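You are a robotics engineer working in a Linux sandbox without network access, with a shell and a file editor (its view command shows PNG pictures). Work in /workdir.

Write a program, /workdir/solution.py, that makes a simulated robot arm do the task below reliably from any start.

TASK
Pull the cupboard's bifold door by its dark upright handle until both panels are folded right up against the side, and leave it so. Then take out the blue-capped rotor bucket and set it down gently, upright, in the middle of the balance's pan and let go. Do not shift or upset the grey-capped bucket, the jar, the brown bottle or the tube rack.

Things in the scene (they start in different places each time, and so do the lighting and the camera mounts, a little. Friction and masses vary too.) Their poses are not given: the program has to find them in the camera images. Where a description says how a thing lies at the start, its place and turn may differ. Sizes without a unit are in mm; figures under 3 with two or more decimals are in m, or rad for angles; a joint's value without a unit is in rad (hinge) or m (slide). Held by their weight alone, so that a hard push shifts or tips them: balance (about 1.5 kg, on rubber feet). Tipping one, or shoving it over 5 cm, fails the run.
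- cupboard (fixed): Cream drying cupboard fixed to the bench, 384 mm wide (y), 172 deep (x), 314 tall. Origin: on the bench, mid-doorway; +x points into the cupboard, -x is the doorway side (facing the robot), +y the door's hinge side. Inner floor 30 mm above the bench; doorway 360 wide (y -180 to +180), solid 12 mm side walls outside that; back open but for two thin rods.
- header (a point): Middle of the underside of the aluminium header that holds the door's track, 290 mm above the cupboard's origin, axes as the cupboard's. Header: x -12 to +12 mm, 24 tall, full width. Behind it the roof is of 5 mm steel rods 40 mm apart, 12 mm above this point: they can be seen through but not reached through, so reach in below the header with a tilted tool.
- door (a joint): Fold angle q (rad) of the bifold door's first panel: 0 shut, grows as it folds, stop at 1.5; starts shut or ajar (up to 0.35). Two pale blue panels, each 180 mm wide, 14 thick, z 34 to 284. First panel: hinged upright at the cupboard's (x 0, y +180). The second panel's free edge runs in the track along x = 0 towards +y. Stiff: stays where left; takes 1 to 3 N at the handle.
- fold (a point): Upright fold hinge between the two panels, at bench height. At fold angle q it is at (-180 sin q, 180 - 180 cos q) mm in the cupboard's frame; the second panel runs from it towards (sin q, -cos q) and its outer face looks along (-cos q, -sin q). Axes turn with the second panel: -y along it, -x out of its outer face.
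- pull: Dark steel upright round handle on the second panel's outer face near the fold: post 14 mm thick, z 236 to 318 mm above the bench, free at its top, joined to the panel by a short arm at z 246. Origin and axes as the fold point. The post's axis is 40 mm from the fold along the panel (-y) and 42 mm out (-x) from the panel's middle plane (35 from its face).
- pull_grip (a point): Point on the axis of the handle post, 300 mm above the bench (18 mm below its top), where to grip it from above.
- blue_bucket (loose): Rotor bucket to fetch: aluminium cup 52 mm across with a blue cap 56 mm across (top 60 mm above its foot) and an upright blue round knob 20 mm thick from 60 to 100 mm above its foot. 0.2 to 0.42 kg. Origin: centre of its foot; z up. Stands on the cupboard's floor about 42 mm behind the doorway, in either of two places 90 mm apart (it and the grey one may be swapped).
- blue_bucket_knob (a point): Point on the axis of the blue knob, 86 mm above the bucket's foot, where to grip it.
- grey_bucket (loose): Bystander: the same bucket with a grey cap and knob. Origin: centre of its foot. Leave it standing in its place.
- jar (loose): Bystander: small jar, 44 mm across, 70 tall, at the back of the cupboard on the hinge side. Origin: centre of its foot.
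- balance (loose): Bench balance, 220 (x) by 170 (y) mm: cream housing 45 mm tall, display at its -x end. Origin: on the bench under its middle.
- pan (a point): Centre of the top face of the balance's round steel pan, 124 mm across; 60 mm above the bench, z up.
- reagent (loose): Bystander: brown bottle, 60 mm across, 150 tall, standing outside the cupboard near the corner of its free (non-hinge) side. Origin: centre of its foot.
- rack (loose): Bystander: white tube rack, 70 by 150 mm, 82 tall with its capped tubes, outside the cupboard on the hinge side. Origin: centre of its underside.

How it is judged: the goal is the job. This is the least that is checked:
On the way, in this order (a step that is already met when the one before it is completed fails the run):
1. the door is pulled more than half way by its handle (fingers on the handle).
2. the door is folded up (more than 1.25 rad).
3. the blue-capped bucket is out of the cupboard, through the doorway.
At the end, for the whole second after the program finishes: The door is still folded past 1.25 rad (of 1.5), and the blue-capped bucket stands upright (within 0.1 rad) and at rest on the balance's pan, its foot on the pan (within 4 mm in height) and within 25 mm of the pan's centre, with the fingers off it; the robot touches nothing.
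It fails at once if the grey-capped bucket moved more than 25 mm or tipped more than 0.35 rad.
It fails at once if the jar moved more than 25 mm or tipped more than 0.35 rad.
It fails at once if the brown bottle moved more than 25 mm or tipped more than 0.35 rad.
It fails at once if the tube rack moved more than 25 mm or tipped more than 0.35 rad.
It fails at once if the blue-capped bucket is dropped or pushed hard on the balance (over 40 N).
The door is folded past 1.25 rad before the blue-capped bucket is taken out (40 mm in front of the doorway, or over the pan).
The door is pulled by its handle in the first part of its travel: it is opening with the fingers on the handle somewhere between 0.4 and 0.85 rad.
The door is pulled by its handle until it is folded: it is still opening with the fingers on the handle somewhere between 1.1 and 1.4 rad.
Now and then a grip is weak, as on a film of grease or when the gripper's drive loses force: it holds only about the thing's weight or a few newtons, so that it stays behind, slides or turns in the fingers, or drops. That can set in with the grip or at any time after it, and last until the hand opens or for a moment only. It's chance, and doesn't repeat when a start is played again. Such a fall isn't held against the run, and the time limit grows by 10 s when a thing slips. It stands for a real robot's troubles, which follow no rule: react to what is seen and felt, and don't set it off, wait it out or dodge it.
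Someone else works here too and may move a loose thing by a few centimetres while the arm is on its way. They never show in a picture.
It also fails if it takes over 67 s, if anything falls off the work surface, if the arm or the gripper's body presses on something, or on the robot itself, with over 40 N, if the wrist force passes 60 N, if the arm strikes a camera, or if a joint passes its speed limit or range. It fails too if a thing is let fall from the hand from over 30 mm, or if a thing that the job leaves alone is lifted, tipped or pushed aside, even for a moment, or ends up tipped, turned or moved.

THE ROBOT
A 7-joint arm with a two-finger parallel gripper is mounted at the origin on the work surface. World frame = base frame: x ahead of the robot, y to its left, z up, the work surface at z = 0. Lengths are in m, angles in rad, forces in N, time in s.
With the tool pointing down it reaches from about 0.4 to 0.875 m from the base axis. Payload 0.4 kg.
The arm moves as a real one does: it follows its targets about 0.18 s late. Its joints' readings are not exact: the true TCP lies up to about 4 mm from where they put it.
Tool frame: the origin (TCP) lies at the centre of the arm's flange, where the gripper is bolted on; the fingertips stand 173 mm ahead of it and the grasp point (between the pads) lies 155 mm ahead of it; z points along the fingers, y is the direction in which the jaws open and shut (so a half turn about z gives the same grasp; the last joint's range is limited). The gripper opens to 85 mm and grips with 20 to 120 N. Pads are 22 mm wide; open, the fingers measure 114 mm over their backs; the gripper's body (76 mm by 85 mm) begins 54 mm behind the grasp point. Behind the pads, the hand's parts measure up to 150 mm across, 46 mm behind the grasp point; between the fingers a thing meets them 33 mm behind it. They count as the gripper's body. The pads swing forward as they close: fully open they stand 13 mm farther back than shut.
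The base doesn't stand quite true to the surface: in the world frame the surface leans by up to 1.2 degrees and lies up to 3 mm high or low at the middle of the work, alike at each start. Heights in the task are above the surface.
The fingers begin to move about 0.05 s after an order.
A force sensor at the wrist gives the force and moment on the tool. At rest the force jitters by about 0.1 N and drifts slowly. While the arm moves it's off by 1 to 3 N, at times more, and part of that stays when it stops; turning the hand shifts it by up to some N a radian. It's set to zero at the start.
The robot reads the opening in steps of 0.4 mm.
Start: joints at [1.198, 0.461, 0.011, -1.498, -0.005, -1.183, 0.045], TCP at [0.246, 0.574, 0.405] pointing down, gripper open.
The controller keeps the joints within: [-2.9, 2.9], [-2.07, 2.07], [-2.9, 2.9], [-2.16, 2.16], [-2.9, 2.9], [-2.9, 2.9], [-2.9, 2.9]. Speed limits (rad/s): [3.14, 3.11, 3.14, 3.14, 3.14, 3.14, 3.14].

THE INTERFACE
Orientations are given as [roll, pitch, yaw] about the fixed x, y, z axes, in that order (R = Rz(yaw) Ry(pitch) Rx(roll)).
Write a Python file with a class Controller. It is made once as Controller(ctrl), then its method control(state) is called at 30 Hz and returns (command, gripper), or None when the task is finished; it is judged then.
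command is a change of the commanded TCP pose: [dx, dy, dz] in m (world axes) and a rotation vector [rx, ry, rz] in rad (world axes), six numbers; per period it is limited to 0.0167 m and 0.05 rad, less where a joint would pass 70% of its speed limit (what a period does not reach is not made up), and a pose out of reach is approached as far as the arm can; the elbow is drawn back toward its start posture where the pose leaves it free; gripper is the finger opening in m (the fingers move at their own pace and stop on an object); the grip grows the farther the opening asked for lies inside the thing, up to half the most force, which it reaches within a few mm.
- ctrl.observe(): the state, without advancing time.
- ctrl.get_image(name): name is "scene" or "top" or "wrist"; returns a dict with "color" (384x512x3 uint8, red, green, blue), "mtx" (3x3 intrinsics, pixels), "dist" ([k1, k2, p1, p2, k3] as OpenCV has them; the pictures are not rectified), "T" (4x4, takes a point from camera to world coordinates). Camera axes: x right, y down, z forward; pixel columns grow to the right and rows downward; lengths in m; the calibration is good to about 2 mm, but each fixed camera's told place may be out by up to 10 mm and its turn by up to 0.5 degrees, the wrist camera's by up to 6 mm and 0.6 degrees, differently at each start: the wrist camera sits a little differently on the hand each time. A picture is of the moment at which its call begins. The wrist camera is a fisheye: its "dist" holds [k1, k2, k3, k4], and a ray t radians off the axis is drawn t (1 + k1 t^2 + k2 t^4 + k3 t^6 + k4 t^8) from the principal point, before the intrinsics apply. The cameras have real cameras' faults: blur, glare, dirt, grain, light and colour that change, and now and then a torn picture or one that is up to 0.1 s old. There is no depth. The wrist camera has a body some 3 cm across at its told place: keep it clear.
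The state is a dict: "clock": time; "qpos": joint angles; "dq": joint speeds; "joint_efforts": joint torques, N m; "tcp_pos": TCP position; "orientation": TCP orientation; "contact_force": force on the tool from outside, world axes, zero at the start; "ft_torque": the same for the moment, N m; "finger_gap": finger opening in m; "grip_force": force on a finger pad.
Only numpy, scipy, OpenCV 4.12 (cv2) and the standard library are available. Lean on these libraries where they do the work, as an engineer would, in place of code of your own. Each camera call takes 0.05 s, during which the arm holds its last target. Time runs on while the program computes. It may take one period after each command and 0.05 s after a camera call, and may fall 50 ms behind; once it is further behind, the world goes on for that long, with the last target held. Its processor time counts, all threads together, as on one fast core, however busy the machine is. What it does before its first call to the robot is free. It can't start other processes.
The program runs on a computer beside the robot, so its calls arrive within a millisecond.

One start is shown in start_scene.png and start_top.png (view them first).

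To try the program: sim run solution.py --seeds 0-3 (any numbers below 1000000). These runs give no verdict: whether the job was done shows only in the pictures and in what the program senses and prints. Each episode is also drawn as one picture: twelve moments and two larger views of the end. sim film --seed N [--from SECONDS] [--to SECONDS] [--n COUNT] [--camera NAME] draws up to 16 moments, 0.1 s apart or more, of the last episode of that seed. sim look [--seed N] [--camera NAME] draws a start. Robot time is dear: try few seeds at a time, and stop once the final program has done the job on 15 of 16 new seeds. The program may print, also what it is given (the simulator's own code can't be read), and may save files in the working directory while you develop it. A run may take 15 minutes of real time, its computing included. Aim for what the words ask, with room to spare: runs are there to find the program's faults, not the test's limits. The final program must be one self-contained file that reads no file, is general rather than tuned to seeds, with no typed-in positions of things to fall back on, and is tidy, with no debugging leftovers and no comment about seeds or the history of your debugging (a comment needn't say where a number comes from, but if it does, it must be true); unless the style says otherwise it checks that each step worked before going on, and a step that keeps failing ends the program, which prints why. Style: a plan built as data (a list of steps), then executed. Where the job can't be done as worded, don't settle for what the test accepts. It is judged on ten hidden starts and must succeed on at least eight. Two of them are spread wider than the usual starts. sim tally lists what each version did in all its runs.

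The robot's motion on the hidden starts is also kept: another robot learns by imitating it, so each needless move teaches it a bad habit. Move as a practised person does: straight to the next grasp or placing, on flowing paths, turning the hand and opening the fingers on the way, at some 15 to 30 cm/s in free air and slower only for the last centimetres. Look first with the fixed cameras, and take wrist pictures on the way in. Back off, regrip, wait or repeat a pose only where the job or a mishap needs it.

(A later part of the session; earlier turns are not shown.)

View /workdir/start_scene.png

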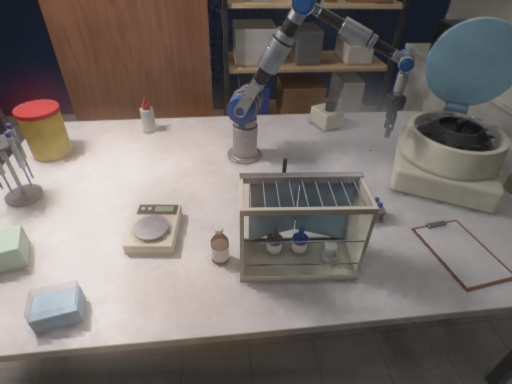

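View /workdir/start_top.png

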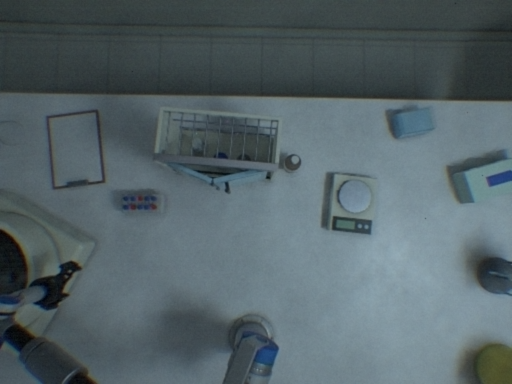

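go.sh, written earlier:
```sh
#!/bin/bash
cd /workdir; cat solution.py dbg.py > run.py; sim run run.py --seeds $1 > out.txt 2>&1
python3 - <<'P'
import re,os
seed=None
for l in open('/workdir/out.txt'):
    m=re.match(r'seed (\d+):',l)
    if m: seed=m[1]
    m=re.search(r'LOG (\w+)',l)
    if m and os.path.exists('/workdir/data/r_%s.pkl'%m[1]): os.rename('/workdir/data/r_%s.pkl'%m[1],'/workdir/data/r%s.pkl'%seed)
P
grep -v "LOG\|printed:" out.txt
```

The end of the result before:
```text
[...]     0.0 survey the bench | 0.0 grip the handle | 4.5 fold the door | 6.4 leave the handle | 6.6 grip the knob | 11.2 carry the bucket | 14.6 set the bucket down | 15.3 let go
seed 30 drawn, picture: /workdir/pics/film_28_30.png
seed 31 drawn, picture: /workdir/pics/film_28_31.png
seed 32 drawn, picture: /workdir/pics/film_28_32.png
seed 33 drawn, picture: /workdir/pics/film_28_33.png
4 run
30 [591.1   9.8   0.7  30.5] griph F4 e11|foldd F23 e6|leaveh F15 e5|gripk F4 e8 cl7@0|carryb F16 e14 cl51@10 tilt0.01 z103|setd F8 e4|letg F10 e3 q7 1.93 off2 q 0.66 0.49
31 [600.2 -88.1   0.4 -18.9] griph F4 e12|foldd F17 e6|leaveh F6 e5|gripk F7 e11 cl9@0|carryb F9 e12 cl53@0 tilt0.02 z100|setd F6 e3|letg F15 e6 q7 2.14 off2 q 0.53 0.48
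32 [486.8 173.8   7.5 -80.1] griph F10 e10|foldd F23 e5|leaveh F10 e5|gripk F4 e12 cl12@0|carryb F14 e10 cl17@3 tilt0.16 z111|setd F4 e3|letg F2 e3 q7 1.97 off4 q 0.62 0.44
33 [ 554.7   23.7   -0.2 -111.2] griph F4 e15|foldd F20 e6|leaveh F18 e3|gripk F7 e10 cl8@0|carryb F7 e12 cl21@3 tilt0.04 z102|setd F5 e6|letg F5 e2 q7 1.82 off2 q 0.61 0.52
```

```bash
cd /workdir && cat -n solution.py | sed -n 1,480p
```

```bash
cd /workdir && cat -n solution.py | sed -n '481,$p'
```

```bash
cd /workdir && cat dbg.py go.sh summ.py ed.py; ls pics; sim tally
```

```text
     1	"""Fold the cupboard's door by its handle, then move the blue-capped bucket onto the balance.
     2	
     3	The fixed cameras give a first estimate of everything; the wrist camera refines each target on
     4	the way in. The job itself is the list PLAN at the end of the file. Units: m, rad, N, s.
     5	"""
     6	from collections import Counter, deque, namedtuple
     7	from itertools import cycle
     8	
     9	import cv2
    10	import numpy as np
    11	from scipy.interpolate import BSpline
    12	from scipy.ndimage import gaussian_filter1d, maximum_filter1d
    13	from scipy.optimize import least_squares
    14	from scipy.spatial.transform import Rotation
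    15	from scipy.stats import qmc
    16	
    17	cv2.setNumThreads(1)
    18	
    19	UP = np.array([0.0, 0.0, 1.0])
    20	PERIOD = 1 / 30
    21	GRASP = 0.155                                # flange to grasp point
    22	WRIST = GRASP + 0.125                        # wrist centre to grasp point
    23	FOLDED = 1.485                               # just short of the door's stop
    24	POST_GRIP, KNOB_GRIP = 0.302, 0.086          # grip heights above the bench and the bucket's foot
    25	POST, KNOB = 0.014, 0.020                    # thicknesses
    26	POST_OPENING, KNOB_OPENING = 0.042, 0.050
    27	CAP = 0.060                                  # top of the cap above the bucket's foot
    28	FLOOR, PAN = 0.030, 0.060                    # heights above the bench
    29	HOVER = 0.004                                # from this height the bucket is lowered by feel
    30	ACCELERATION, JOINT_SPEED = 0.8, 1.7
    31	FIXED_CAMERAS = ("top", "scene")
    32	
    33	
    34	class StepFailed(Exception):
    35	    pass
    36	
    37	
    38	# ---------------------------------------------------------------- geometry
    39	# A hand pose is (x, y, z, yaw, pitch) of the grasp point. At pitch 0 the fingers point down;
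    40	# a positive pitch leans the tool with its camera underneath, away from the cupboard's header.
    41	
    42	def rot_z(a):
    43	    c, s = np.cos(a), np.sin(a)
    44	    return np.array([[c, -s, 0.0], [s, c, 0.0], [0.0, 0.0, 1.0]])
    45	
    46	
    47	def rot_y(a):
    48	    c, s = np.cos(a), np.sin(a)
    49	    return np.array([[c, 0.0, s], [0.0, 1.0, 0.0], [-s, 0.0, c]])
    50	
    51	
    52	def rotvec(matrix):
    53	    return Rotation.from_matrix(matrix).as_rotvec()
    54	
    55	
    56	def tool_axes(pose):
    57	    cy, sy, cp, sp = np.cos(pose[..., 3]), np.sin(pose[..., 3]), np.cos(pose[..., 4]), np.sin(pose[..., 4])
    58	    rows = [[cy * cp, sy, -cy * sp], [sy * cp, -cy, -sy * sp], [-sp, 0 * sp, -cp]]
    59	    return np.moveaxis(np.array(rows), (0, 1), (-2, -1))
    60	
    61	
    62	def behind(pose, distance):
    63	    """The pose drawn back along its own tool axis."""
    64	    out = np.array(pose, float)
    65	    out[..., :3] -= distance * tool_axes(out)[..., 2]
    66	    return out
    67	
    68	
    69	def flange(pose):
    70	    return behind(pose, GRASP)[..., :3]
    71	
    72	
    73	def shifted(pose, offset):
    74	    return pose + np.r_[offset, 0.0, 0.0]
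    75	
    76	
    77	def fold_point(q):
    78	    return np.array([-0.18 * np.sin(q), 0.18 - 0.18 * np.cos(q), 0.0])
    79	
    80	
    81	def post_point(q):
    82	    return fold_point(q) + rot_z(q) @ [-0.042, -0.040, 0.0]
    83	
    84	
    85	class Load(namedtuple("Load", "foot pitch")):
    86	    """How the bucket sits in the hand: the hand's pitch at which it is upright, and where its
    87	    foot then is from the grasp point, at yaw 0."""
    88	
    89	    def pose_over(self, place, yaw):
    90	        return np.r_[place + HOVER * UP - rot_z(yaw) @ self.foot, yaw, self.pitch]
    91	
    92	    def slipped(self, shift, turn):
    93	        return Load((self.foot + CAP * UP + shift) @ rot_y(turn) - CAP * UP, self.pitch - turn)
    94	
    95	
    96	class Scene:
    97	    """What is known of the bench. Cupboard and balance are (x, y, z, yaw), the balance's origin
    98	    being under its pan's centre; bucket and bottle are the places of their feet."""
    99	
   100	    def __init__(self):
   101	        self.cupboard = self.door = self.balance = self.bucket = self.bottle = None
   102	
   103	    @property
   104	    def pan(self):
   105	        return self.balance[:3] + PAN * UP
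   106	
   107	    def world(self, local):
   108	        return self.cupboard[:3] + local @ rot_z(self.cupboard[3]).T
   109	
   110	    def local(self, point):
   111	        return (point[..., :3] - self.cupboard[:3]) @ rot_z(self.cupboard[3])
   112	
   113	    def handle_pose(self, q):
   114	        """Jaws nearly along the panel, turned a little towards the hand's next heading."""
   115	        return np.r_[self.world(post_point(q) + POST_GRIP * UP), self.cupboard[3] + q - 0.3, 0.0]
   116	
   117	    def in_cupboard(self, points):
   118	        x, y, _ = self.local(points).T
   119	        return (abs(x - 0.074) < 0.086) & (abs(y) < 0.18)
   120	
   121	    def ground(self, points):
   122	        """Height of whatever a bucket would stand on at each point."""
   123	        u, v, _ = ((points - self.balance[:3]) @ rot_z(self.balance[3])).T
   124	        return np.select([self.in_cupboard(points), np.hypot(u, v) < 0.062,
   125	                          (abs(u + 0.025) < 0.11) & (abs(v) < 0.085)],
   126	                         [self.cupboard[2] + FLOOR, self.balance[2] + PAN, self.balance[2] + 0.045],
   127	                         self.cupboard[2])
   128	
   129	    def is_level(self, point):
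   130	        """Whether a bucket set down under the point would stand clear of any edge."""
   131	        return np.ptp(self.ground(arc(point, 0.04, 0, 2 * np.pi, 8)[:, 0])) == 0
   132	
   133	    def obstacles(self):
   134	        """Rows of centre, yaw, half sizes, rounding in plan, and the room to leave."""
   135	        q, yaw, fold = self.door, self.cupboard[3], fold_point(self.door)
   136	        parts = [((0, 0, 0.302), 0, (0.012, 0.192, 0.012), 0, 0.016),               # header
   137	                 ((0.080, 0, 0.307), 0, (0.080, 0.192, 0.007), 0, 0.016),           # roof
   138	                 ((0.074, 0, 0.017), 0, (0.086, 0.192, 0.017), 0, 0.016),           # floor
   139	                 ((0.074, -0.186, 0.157), 0, (0.086, 0.006, 0.157), 0, 0.020),      # walls
   140	                 ((0.074, 0.186, 0.157), 0, (0.086, 0.006, 0.157), 0, 0.020),
   141	                 (fold + rot_z(-q) @ [0, 0.09, 0.159], -q, (0.007, 0.095, 0.125), 0, 0.030),
   142	                 (fold + rot_z(q) @ [0, -0.09, 0.159], q, (0.007, 0.095, 0.125), 0, 0.030),
   143	                 (post_point(q) + 0.277 * UP, 0, (0, 0, 0.041), POST / 2, 0.030)]
   144	        rows = [[*self.world(np.array(c)), yaw + a, *half, r, room] for c, a, half, r, room in parts]
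   145	        pan, turn = self.balance[:3], self.balance[3]
   146	        rows += [[*(pan + rot_z(turn) @ [-0.025, 0, 0.024]), turn, 0.110, 0.085, 0.024, 0, 0.025],
   147	                 [*(pan + PAN / 2 * UP), 0, 0, 0, PAN / 2, 0.062, 0.025],
   148	                 [*(self.bottle + 0.075 * UP), 0, 0, 0, 0.075, 0.030, 0.040],
   149	                 [0, 0, 0.18, 0, 0, 0, 0.18, 0.140, 0.030],                         # robot's base
   150	                 [0, 0, -1, 0, 2, 2, 1, 0, 0.035]]                                  # bench
   151	        return np.array(rows)
   152	
   153	
   154	# ---------------------------------------------------------------- edge models
   155	# An edge model is an (n, 2, 3) array: points on edges, each with its unit tangent.
   156	
   157	def line(a, b, n):
   158	    a, b = np.array(a, float), np.array(b, float)
   159	    out = np.empty((n, 2, 3))
   160	    out[:, 0] = a + (np.arange(n)[:, None] + 0.5) / n * (b - a)
   161	    out[:, 1] = (b - a) / np.linalg.norm(b - a)
   162	    return out
   163	
   164	
   165	def arc(centre, radius, a0, a1, n):
   166	    a = a0 + (np.arange(n) + 0.5) / n * (a1 - a0)
   167	    c, s, out = np.cos(a), np.sin(a), np.zeros((n, 2, 3))
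   168	    out[:, 0, 0], out[:, 0, 1], out[:, 1, 0], out[:, 1, 1] = radius * c, radius * s, -s, c
   169	    out[:, 0] += centre
   170	    return out
   171	
   172	
   173	def rectangle(x0, x1, y0, y1, z, n):
   174	    corners = [(x0, y0, z), (x1, y0, z), (x1, y1, z), (x0, y1, z)]
   175	    return np.concatenate([line(corners[i - 1], corners[i], n) for i in range(4)])
   176	
   177	
   178	def outline(foot, radius, z0, z1, eye, top, side, bottom):
   179	    """Anticlockwise silhouette of an upright cylinder, with so many points on each part."""
   180	    d = eye - foot
   181	    a = np.arctan2(d[1], d[0])
   182	    half = np.arccos(radius / max(np.hypot(d[0], d[1]), 1.01 * radius))
   183	    left, right = (foot + radius * rot_z(b)[:, 0] for b in (a - half, a + half))
   184	    return np.concatenate([arc(foot + z1 * UP, radius, a + half, a + 2 * np.pi - half, top),
   185	                           line(left + z1 * UP, left + z0 * UP, side),
   186	                           arc(foot + z0 * UP, radius, a - half, a + half, bottom),
   187	                           line(right + z0 * UP, right + z1 * UP, side)])
   188	
   189	
   190	def placed(edges, origin, yaw):
   191	    out = edges @ rot_z(yaw).T
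   192	    out[:, 0] += origin
   193	    return out
   194	
   195	
   196	ROOF = np.concatenate(
   197	    [line((x, -0.18, 0.314), (x, 0.18, 0.314), n) for x, n in ((-0.012, 30), (0.012, 30), (0.148, 20), (0.16, 20))]
   198	    + [line((0.02, y, 0.314), (0.145, y, 0.314), 10) for y in (-0.192, -0.18, 0.18, 0.192)]
   199	    + [line((0.015, y + e, 0.302), (0.09, y + e, 0.302), 6)
   200	       for y in np.linspace(-0.16, 0.16, 9) for e in (-0.0025, 0.0025)])
   201	BACK = np.concatenate([line((x, -0.18, z), (x, 0.18, z), 30)       # edges seen only from behind
   202	                       for x, z in ((0.012, 0.29), (0.16, 0.296), (0.16, FLOOR), (0.16, 0.0))])
   203	PANEL = np.concatenate([line((x, 0.015, 0.284), (x, 0.11, 0.284), 8) for x in (-0.007, 0.007)])
   204	BALANCE = np.concatenate([arc(PAN * UP, 0.062, 0, 2 * np.pi, 80),
   205	                          rectangle(-0.135, 0.085, -0.085, 0.085, 0.045, 14),       # housing
   206	                          rectangle(-0.135, -0.081, -0.075, 0.075, 0.047, 8)])      # display
   207	PADS = np.concatenate(                       # inner outlines of the open fingers, in the tool frame
   208	    [line(a, b, 12) for s in (1, -1)
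   209	     for corners in [[(0.010, s * 0.0497, 0.159), (0.010, s * 0.0427, 0.159),
   210	                      (-0.010, s * 0.0427, 0.159), (-0.010, s * 0.0427, 0.137)][::s]]
   211	     for a, b in zip(corners, corners[1:])])
   212	
   213	
   214	def post_edges(q, eye):
   215	    return outline(post_point(q), POST / 2, 0.262, 0.318, eye, 12, 14, 0)
   216	
   217	
   218	def panel_edges(q):
   219	    return np.concatenate([placed(PANEL, fold_point(q), -q), placed(PANEL, fold_point(q), q + np.pi)])
   220	
   221	
   222	def cupboard_model(x, eye):
   223	    return placed(np.concatenate([ROOF, BACK]) if eye[0] > x[0] + 0.3 else ROOF, x[:3], x[3])
   224	
   225	
   226	def door_model(x, eye):
   227	    """x: the cupboard's pose, then the fold angle."""
   228	    post = post_edges(x[4], (eye - x[:3]) @ rot_z(x[3]))
   229	    return placed(np.concatenate([ROOF, panel_edges(x[4]), post]), x[:3], x[3])
   230	
   231	
   232	def balance_model(x, eye):
   233	    return placed(BALANCE, x[:3], x[3])
   234	
   235	
   236	def bucket_model(foot, eye):
   237	    return np.concatenate([outline(foot, 0.028, 0.049, 0.058, eye, 24, 2, 28),
   238	                           outline(foot, KNOB / 2, 0.078, 0.100, eye, 10, 6, 0)])
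   239	
   240	
   241	def held_model(x, eye):
   242	    """x: the middle of the cap's top, then the bucket's turn about the y axis."""
   243	    turn = rot_y(x[3])
   244	    edges = bucket_model(-CAP * UP, (eye - x[:3]) @ turn) @ turn.T
   245	    edges[:, 0] += x[:3]
   246	    return edges
   247	
   248	
   249	# ---------------------------------------------------------------- pictures
   250	
   251	def edge_field(img):
   252	    """Saturated edge directions: outward normals for one channel, doubled angles for three."""
   253	    gx, gy = cv2.Sobel(img, -1, 1, 0, scale=1 / 8), cv2.Sobel(img, -1, 0, 1, scale=1 / 8)
   254	    if img.ndim == 2:
   255	        norm = -np.sqrt(gx * gx + gy * gy + 0.04 ** 2)
   256	        return cv2.merge([gx / norm, gy / norm])
   257	    xx, yy, xy = (cv2.transform(a, np.ones((1, 3))) for a in (gx * gx, gy * gy, gx * gy))
   258	    norm = xx + yy + 3 * 0.015 ** 2
   259	    return cv2.merge([(xx - yy) / norm, 2 * xy / norm])
   260	
   261	
   262	def doubled(n):
   263	    return np.c_[n[:, 0] ** 2 - n[:, 1] ** 2, 2 * n[:, 0] * n[:, 1]]
   264	
   265	
   266	def lookup(img, uv, border=cv2.BORDER_CONSTANT):
   267	    return cv2.remap(img, np.asarray(uv, np.float32), None, cv2.INTER_LINEAR, borderMode=border)
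   268	
   269	
   270	class Picture:
   271	    def __init__(self, raw, shift=0.0):
   272	        rgb = raw["color"].astype(np.float32)
   273	        white = np.percentile(rgb[::8, ::8].reshape(-1, 3), 75, axis=0) + 5
   274	        self.channels = {"any": cv2.GaussianBlur(cv2.transform(rgb, np.diag(1 / white)), (0, 0), 0.7)}
   275	        self.fields = {}
   276	        self.size = np.array(rgb.shape[1::-1])
   277	        self.K, self.dist = np.asarray(raw["mtx"]), np.ravel(raw["dist"])
   278	        self.R, self.eye = raw["T"][:3, :3], raw["T"][:3, 3] + shift
   279	
   280	    def project(self, points):
   281	        p = (points - self.eye) @ self.R
   282	        x, y, z = p[..., 0], p[..., 1], p[..., 2]
   283	        if len(self.dist) == 4:
   284	            r = np.hypot(x, y) + 1e-9
   285	            t = np.arctan2(r, z)
   286	            f = t * np.polyval([*self.dist[::-1], 1.0], t * t) / r
   287	            u, v = x * f, y * f
   288	        else:
   289	            k1, k2, p1, p2, k3 = self.dist
   290	            x, y = x / z, y / z
   291	            r = x * x + y * y
   292	            f = np.polyval([k3, k2, k1, 1.0], r)
   293	            u = x * f + 2 * p1 * x * y + p2 * (r + 2 * x * x)
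   294	            v = y * f + 2 * p2 * x * y + p1 * (r + 2 * y * y)
   295	        return np.stack([u * self.K[0, 0] + self.K[0, 2], v * self.K[1, 1] + self.K[1, 2]], -1)
   296	
   297	    def trace(self, edges):
   298	        """Pixels of an edge model and their outward normals."""
   299	        uv, ahead = self.project(np.array([edges[:, 0], edges[:, 0] + 1e-4 * edges[:, 1]]))
   300	        t = ahead - uv
   301	        return uv, t[:, ::-1] * [-1, 1] / (np.linalg.norm(t, axis=1, keepdims=True) + 1e-12)
   302	
   303	    def channel(self, kind):
   304	        """The picture freed of exposure and tint: all colours ("any"), or one quality."""
   305	        if kind not in self.channels:
   306	            r, g, b = cv2.split(self.channels["any"])
   307	            self.channels[kind] = {"dark": lambda: -(r + g + b) / 3,
   308	                                   "blue": lambda: 1.5 * (b - cv2.max(r, g)) / (r + g + b + 0.3),
   309	                                   "brown": lambda: 4 * (r - cv2.max(g, b)) / (r + g + b + 0.3)}[kind]()
   310	        return self.channels[kind]
   311	
   312	    def field(self, kind, blur=0):
   313	        if kind not in self.fields:
   314	            self.fields[kind] = edge_field(self.channel(kind))
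   315	        return cv2.GaussianBlur(self.fields[kind], (0, 0), blur) if blur else self.fields[kind]
   316	
   317	
   318	TRIALS = 2 * qmc.Halton(5, seed=0).random(1600) - 1
   319	
   320	
   321	def fit(pic, model, kind, x0, reach, sd):
   322	    """Fit model(x, eye) to the picture's edges, searching x0 +- reach, under the prior sd.
   323	
   324	    Returns the parameters and how well the model's points in view agree with edges, up to 1."""
   325	    x0, reach, sd = (np.array(a, float) for a in (x0, reach, sd))
   326	    facing = doubled if kind == "any" else np.asarray
   327	    best = x0[None]
   328	    for share, count, kept in ((1.0, 1600, 12), (0.35, 840, 5), (0.12, 400, 1)):
   329	        x = best[0]
   330	        uv, n = pic.trace(model(x, pic.eye))
   331	        if share > 0.2:
   332	            moved = np.array([model(x + d, pic.eye)[:, 0] for d in 1e-4 * np.eye(len(x))])
   333	            J = (pic.project(moved) - uv) / 1e-4
   334	        view = ((uv > -10) & (uv < pic.size + 10)).all(1)
   335	        if view.sum() < 20:
   336	            return x0, 0.0
   337	        trials = TRIALS[:count, :len(x)] * reach * share + np.resize(best, (count, len(x)))
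   338	        shifts = ((trials - x) @ J[:, view].reshape(len(x), -1)).reshape(count, -1, 2)
   339	        blur = np.clip(0.12 * share * np.median(np.abs(J[:, view].T) @ reach), 0.6, 4.0)
   340	        seen = lookup(pic.field(kind, blur), uv[view] + shifts)
   341	        best = trials[np.argsort(-seen.reshape(count, -1) @ facing(n)[view].ravel())[:kept]]
   342	    x = best[0]
   343	    for span in (4.0, 3.0, 2.0, 2.0):
   344	        uv, n = pic.trace(model(x, pic.eye))
   345	        s = np.arange(-span - 1, span + 1.1, 0.5)
   346	        across = lookup(pic.channel("any"), uv[:, None] + s[:, None] * n[:, None], cv2.BORDER_REPLICATE)
   347	        drop = np.linalg.norm(across[:, :-2] - across[:, 2:], axis=2)
   348	        k = np.argmax(drop[:, 1:-1], 1) + 1
   349	        a, b, c = (drop[np.arange(len(k)), k + d] for d in (-1, 0, 1))
   350	        miss = s[k + 1] + 0.25 * np.clip((c - a) / (2 * b - a - c + 1e-9), -1, 1)
   351	        agree = (lookup(pic.field(kind), (uv + miss[:, None] * n)[None])[0] * facing(n)).sum(1).clip(0)
   352	        view = ((uv > 3) & (uv < pic.size - 4)).all(1)
   353	        agree *= view & (b >= np.maximum(a, c))
   354	        A, step = np.einsum("kij,ij->ik", J, n), np.zeros(len(x))
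   355	        for _ in range(3):
   356	            w = agree / (1 + ((miss - A @ step) / span) ** 2) ** 2
   357	            step = np.linalg.solve(A.T * w @ A + np.diag(sd ** -2.0), A.T @ (w * miss) + (x0 - x) / sd ** 2)
   358	        x = x + step
   359	    return x, w.sum() / max(view.sum(), 40)
   360	
   361	
   362	def search(top, side, edges, box, yaws, cell=0.005):
   363	    """Best (x, y, z, yaw) of a flat edge model within a box of the bench, and its score."""
   364	    grid = np.meshgrid(np.arange(*box[0], cell), np.arange(*box[1], cell), edges[:, 0, 2].mean())
   365	    plane = np.stack(grid, -1)[:, :, 0]
   366	    fields = [edge_field(lookup(p.channel("any"), p.project(plane), cv2.BORDER_REPLICATE)) for p in (top, side)]
   367	    best = (-np.inf, None)
   368	    for yaw in yaws:
   369	        turned = placed(edges, 0, yaw)
   370	        along = turned[:, 0, :2] + cell * np.array([-1, 0, 1])[:, None, None] * turned[:, 1, :2]
   371	        cells = np.round(along / cell).astype(int)
   372	        low = cells.min((0, 1))
   373	        cells -= low
   374	        template = np.zeros((*(cells.max((0, 1))[::-1] + 1), 2), np.float32)
   375	        np.add.at(template, (cells[..., 1], cells[..., 0]), -doubled(turned[:, 1]) / (3 * len(edges)))
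   376	        above, aside = (cv2.matchTemplate(f, template, cv2.TM_CCORR) for f in fields)
   377	        _, score, _, at = cv2.minMaxLoc(above + cv2.dilate(aside, np.ones((9, 13), np.uint8)))
   378	        if score > best[0]:
   379	            best = (score, np.r_[plane[0, 0, :2] + cell * (at - low), 0.0, yaw])
   380	    return best[1], best[0]
   381	
   382	
   383	def find_colour(pictures, kind, shape, feet):
   384	    """The candidate foot at which the shape's points show most of the colour, and how much."""
   385	    score = np.mean([np.clip(lookup(p.channel(kind), p.project(feet[:, None] + shape)), 0, 0.4).mean(1)
   386	                     for p in pictures], 0)
   387	    return feet[np.argmax(score)], score.max()
   388	
   389	
   390	def find_door(pictures, cupboard, angles):
   391	    """The fold angle at which handle and panels fit the pictures best."""
   392	    score = np.zeros(len(angles))
   393	    for pic in pictures:
   394	        blur = 0.002 * pic.K[0, 0] / (pic.eye[2] - POST_GRIP)
   395	        dark, edge = pic.field("dark", blur), pic.field("any", blur)
   396	        eye = (pic.eye - cupboard[:3]) @ rot_z(cupboard[3])
   397	        for i, q in enumerate(angles):
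   398	            uv, n = pic.trace(placed(post_edges(q, eye), cupboard[:3], cupboard[3]))
   399	            score[i] += np.mean(lookup(dark, uv[None]) * n)
   400	            uv, n = pic.trace(placed(panel_edges(q), cupboard[:3], cupboard[3]))
   401	            score[i] += 0.3 * np.mean(lookup(edge, uv[None]) * doubled(n))
   402	    return angles[np.argmax(score)]
   403	
   404	
   405	def patch(centre, half_x, half_y):
   406	    """A grid of candidate places around a centre."""
   407	    x, y = np.meshgrid(np.arange(-half_x, half_x, 0.004), np.arange(-half_y, half_y, 0.004))
   408	    return centre + np.c_[x.ravel(), y.ravel(), np.zeros(x.size)]
   409	
   410	
   411	CAP_POINTS = np.vstack([arc(CAP * UP, 0.02, 0, 2 * np.pi, 12)[:, 0], line(CAP * UP, 0.1 * UP, 5)[:, 0]])
   412	BOTTLE_POINTS = np.vstack([arc(z * UP, r, 0, 2 * np.pi, 12)[:, 0] for r, z in ((0.022, 0.108), (0.026, 0.092))])
   413	
   414	
   415	# ---------------------------------------------------------------- the arm
   416	
   417	LINKS = {0: (0, 0.0761, 0.2726), 2: (0, -0.0598, 0.4756), 4: (0, -0.0415, 0.4453), 6: (0, 0, 0.1252)}
   418	JOINT_RANGE = np.array([2.9, 2.07, 2.9, 2.16, 2.9, 2.9, 2.9])
   419	SHOULDER = LINKS[0][2] * UP
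   420	
   421	
   422	def kinematics(joints):
   423	    """Flange position, tool axes and Jacobian."""
   424	    frame, point, origins, axes = np.eye(3), np.zeros(3), [], []
   425	    for i, sign in enumerate((1, 1, 1, -1, 1, -1, 1)):
   426	        origins.append(point)
   427	        axes.append(sign * frame[:, 1 if i % 2 else 2])
   428	        frame = frame @ (rot_y if i % 2 else rot_z)(sign * joints[i])
   429	        if i in LINKS:
   430	            point = point + frame @ LINKS[i]
   431	    return point, frame * [-1, -1, 1], np.vstack([np.cross(axes, point - np.array(origins)).T, np.transpose(axes)])
   432	
   433	
   434	def joint_travel(joints, poses):
   435	    """Largest joint step between consecutive poses, for a least-motion solver within the ranges."""
   436	    travel = []
   437	    for target, target_axes in zip(flange(poses[1:]), tool_axes(poses[1:])):
   438	        point, axes, J = kinematics(joints)
   439	        error = np.r_[target - point, cv2.Rodrigues(target_axes @ axes.T)[0].ravel()]
   440	        free, step = np.ones(7, bool), np.zeros(7)
   441	        while free.any():
   442	            A = J[:, free]
   443	            step[free] = A.T @ np.linalg.solve(A @ A.T + 4e-4 * np.eye(6), error - J[:, ~free] @ step[~free])
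   444	            over = free & (np.abs(joints + step) > JOINT_RANGE)
   445	            if not over.any():
   446	                break
   447	            step[over] = (np.clip(joints + step, -JOINT_RANGE, JOINT_RANGE) - joints)[over]
   448	            free &= ~over
   449	        joints = joints + step
   450	        travel.append(np.abs(step).max())
   451	    return np.array(travel)
   452	
   453	
   454	# ---------------------------------------------------------------- path planning
   455	
   456	# Balls (x, y, z, radius) that cover fingers, body, wrist and camera, in tool axes from the grasp point.
   457	HAND = np.array([[0, s * y, z, r] for s in (-1, 1)
   458	                 for y, z, r in ((0.028, 0.004, 0.013), (0.040, -0.040, 0.019), (0.050, -0.078, 0.019))]
   459	                + [[0, 0, z, 0.041] for z in (-0.085, -0.120, -0.150)]
   460	                + [[0, 0, -0.195, 0.036], [0, 0, -WRIST, 0.070], [0.076, -0.015, -0.125, 0.026]])
   461	# Balls that cover the bucket, from its foot.
   462	BUCKET = np.array([[0.016 * x, 0.016 * y, 0.012, 0.012] for x, y in ((1, 0), (0, 1), (-1, 0), (0, -1))]
   463	                  + [[0, 0, 0.040, 0.030]])
   464	# Which of a control point's five values the optimiser may change.
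   465	FIXED, FREE, PLACE, YAW, ANGLES = [0] * 5, [1] * 5, [1, 1, 1, 0, 0], [0, 0, 0, 1, 0], [0, 0, 0, 1, 1]
   466	
   467	
   468	def clearance(poses, obstacles, balls=HAND):
   469	    """Gaps between the balls and the obstacles, indexed (pose, ball, obstacle)."""
   470	    def corner(a, b):
   471	        return np.sqrt(np.maximum(a, 0) ** 2 + np.maximum(b, 0) ** 2) + np.minimum(np.maximum(a, b), 0)
   472	
   473	    centres = poses[:, None, :3] + balls[:, :3] @ tool_axes(poses).transpose(0, 2, 1)
   474	    ox, oy, oz, yaw, hx, hy, hz, rounding, _ = obstacles.T
   475	    x, y, z = (centres[..., i, None] - o for i, o in enumerate((ox, oy, oz)))
   476	    c, s = np.cos(yaw), np.sin(yaw)
   477	    plan = corner(np.abs(c * x + s * y) - hx, np.abs(c * y - s * x) - hy) - rounding
   478	    return corner(plan, np.abs(z) - hz) - balls[:, 3:]
   479	
   480
```

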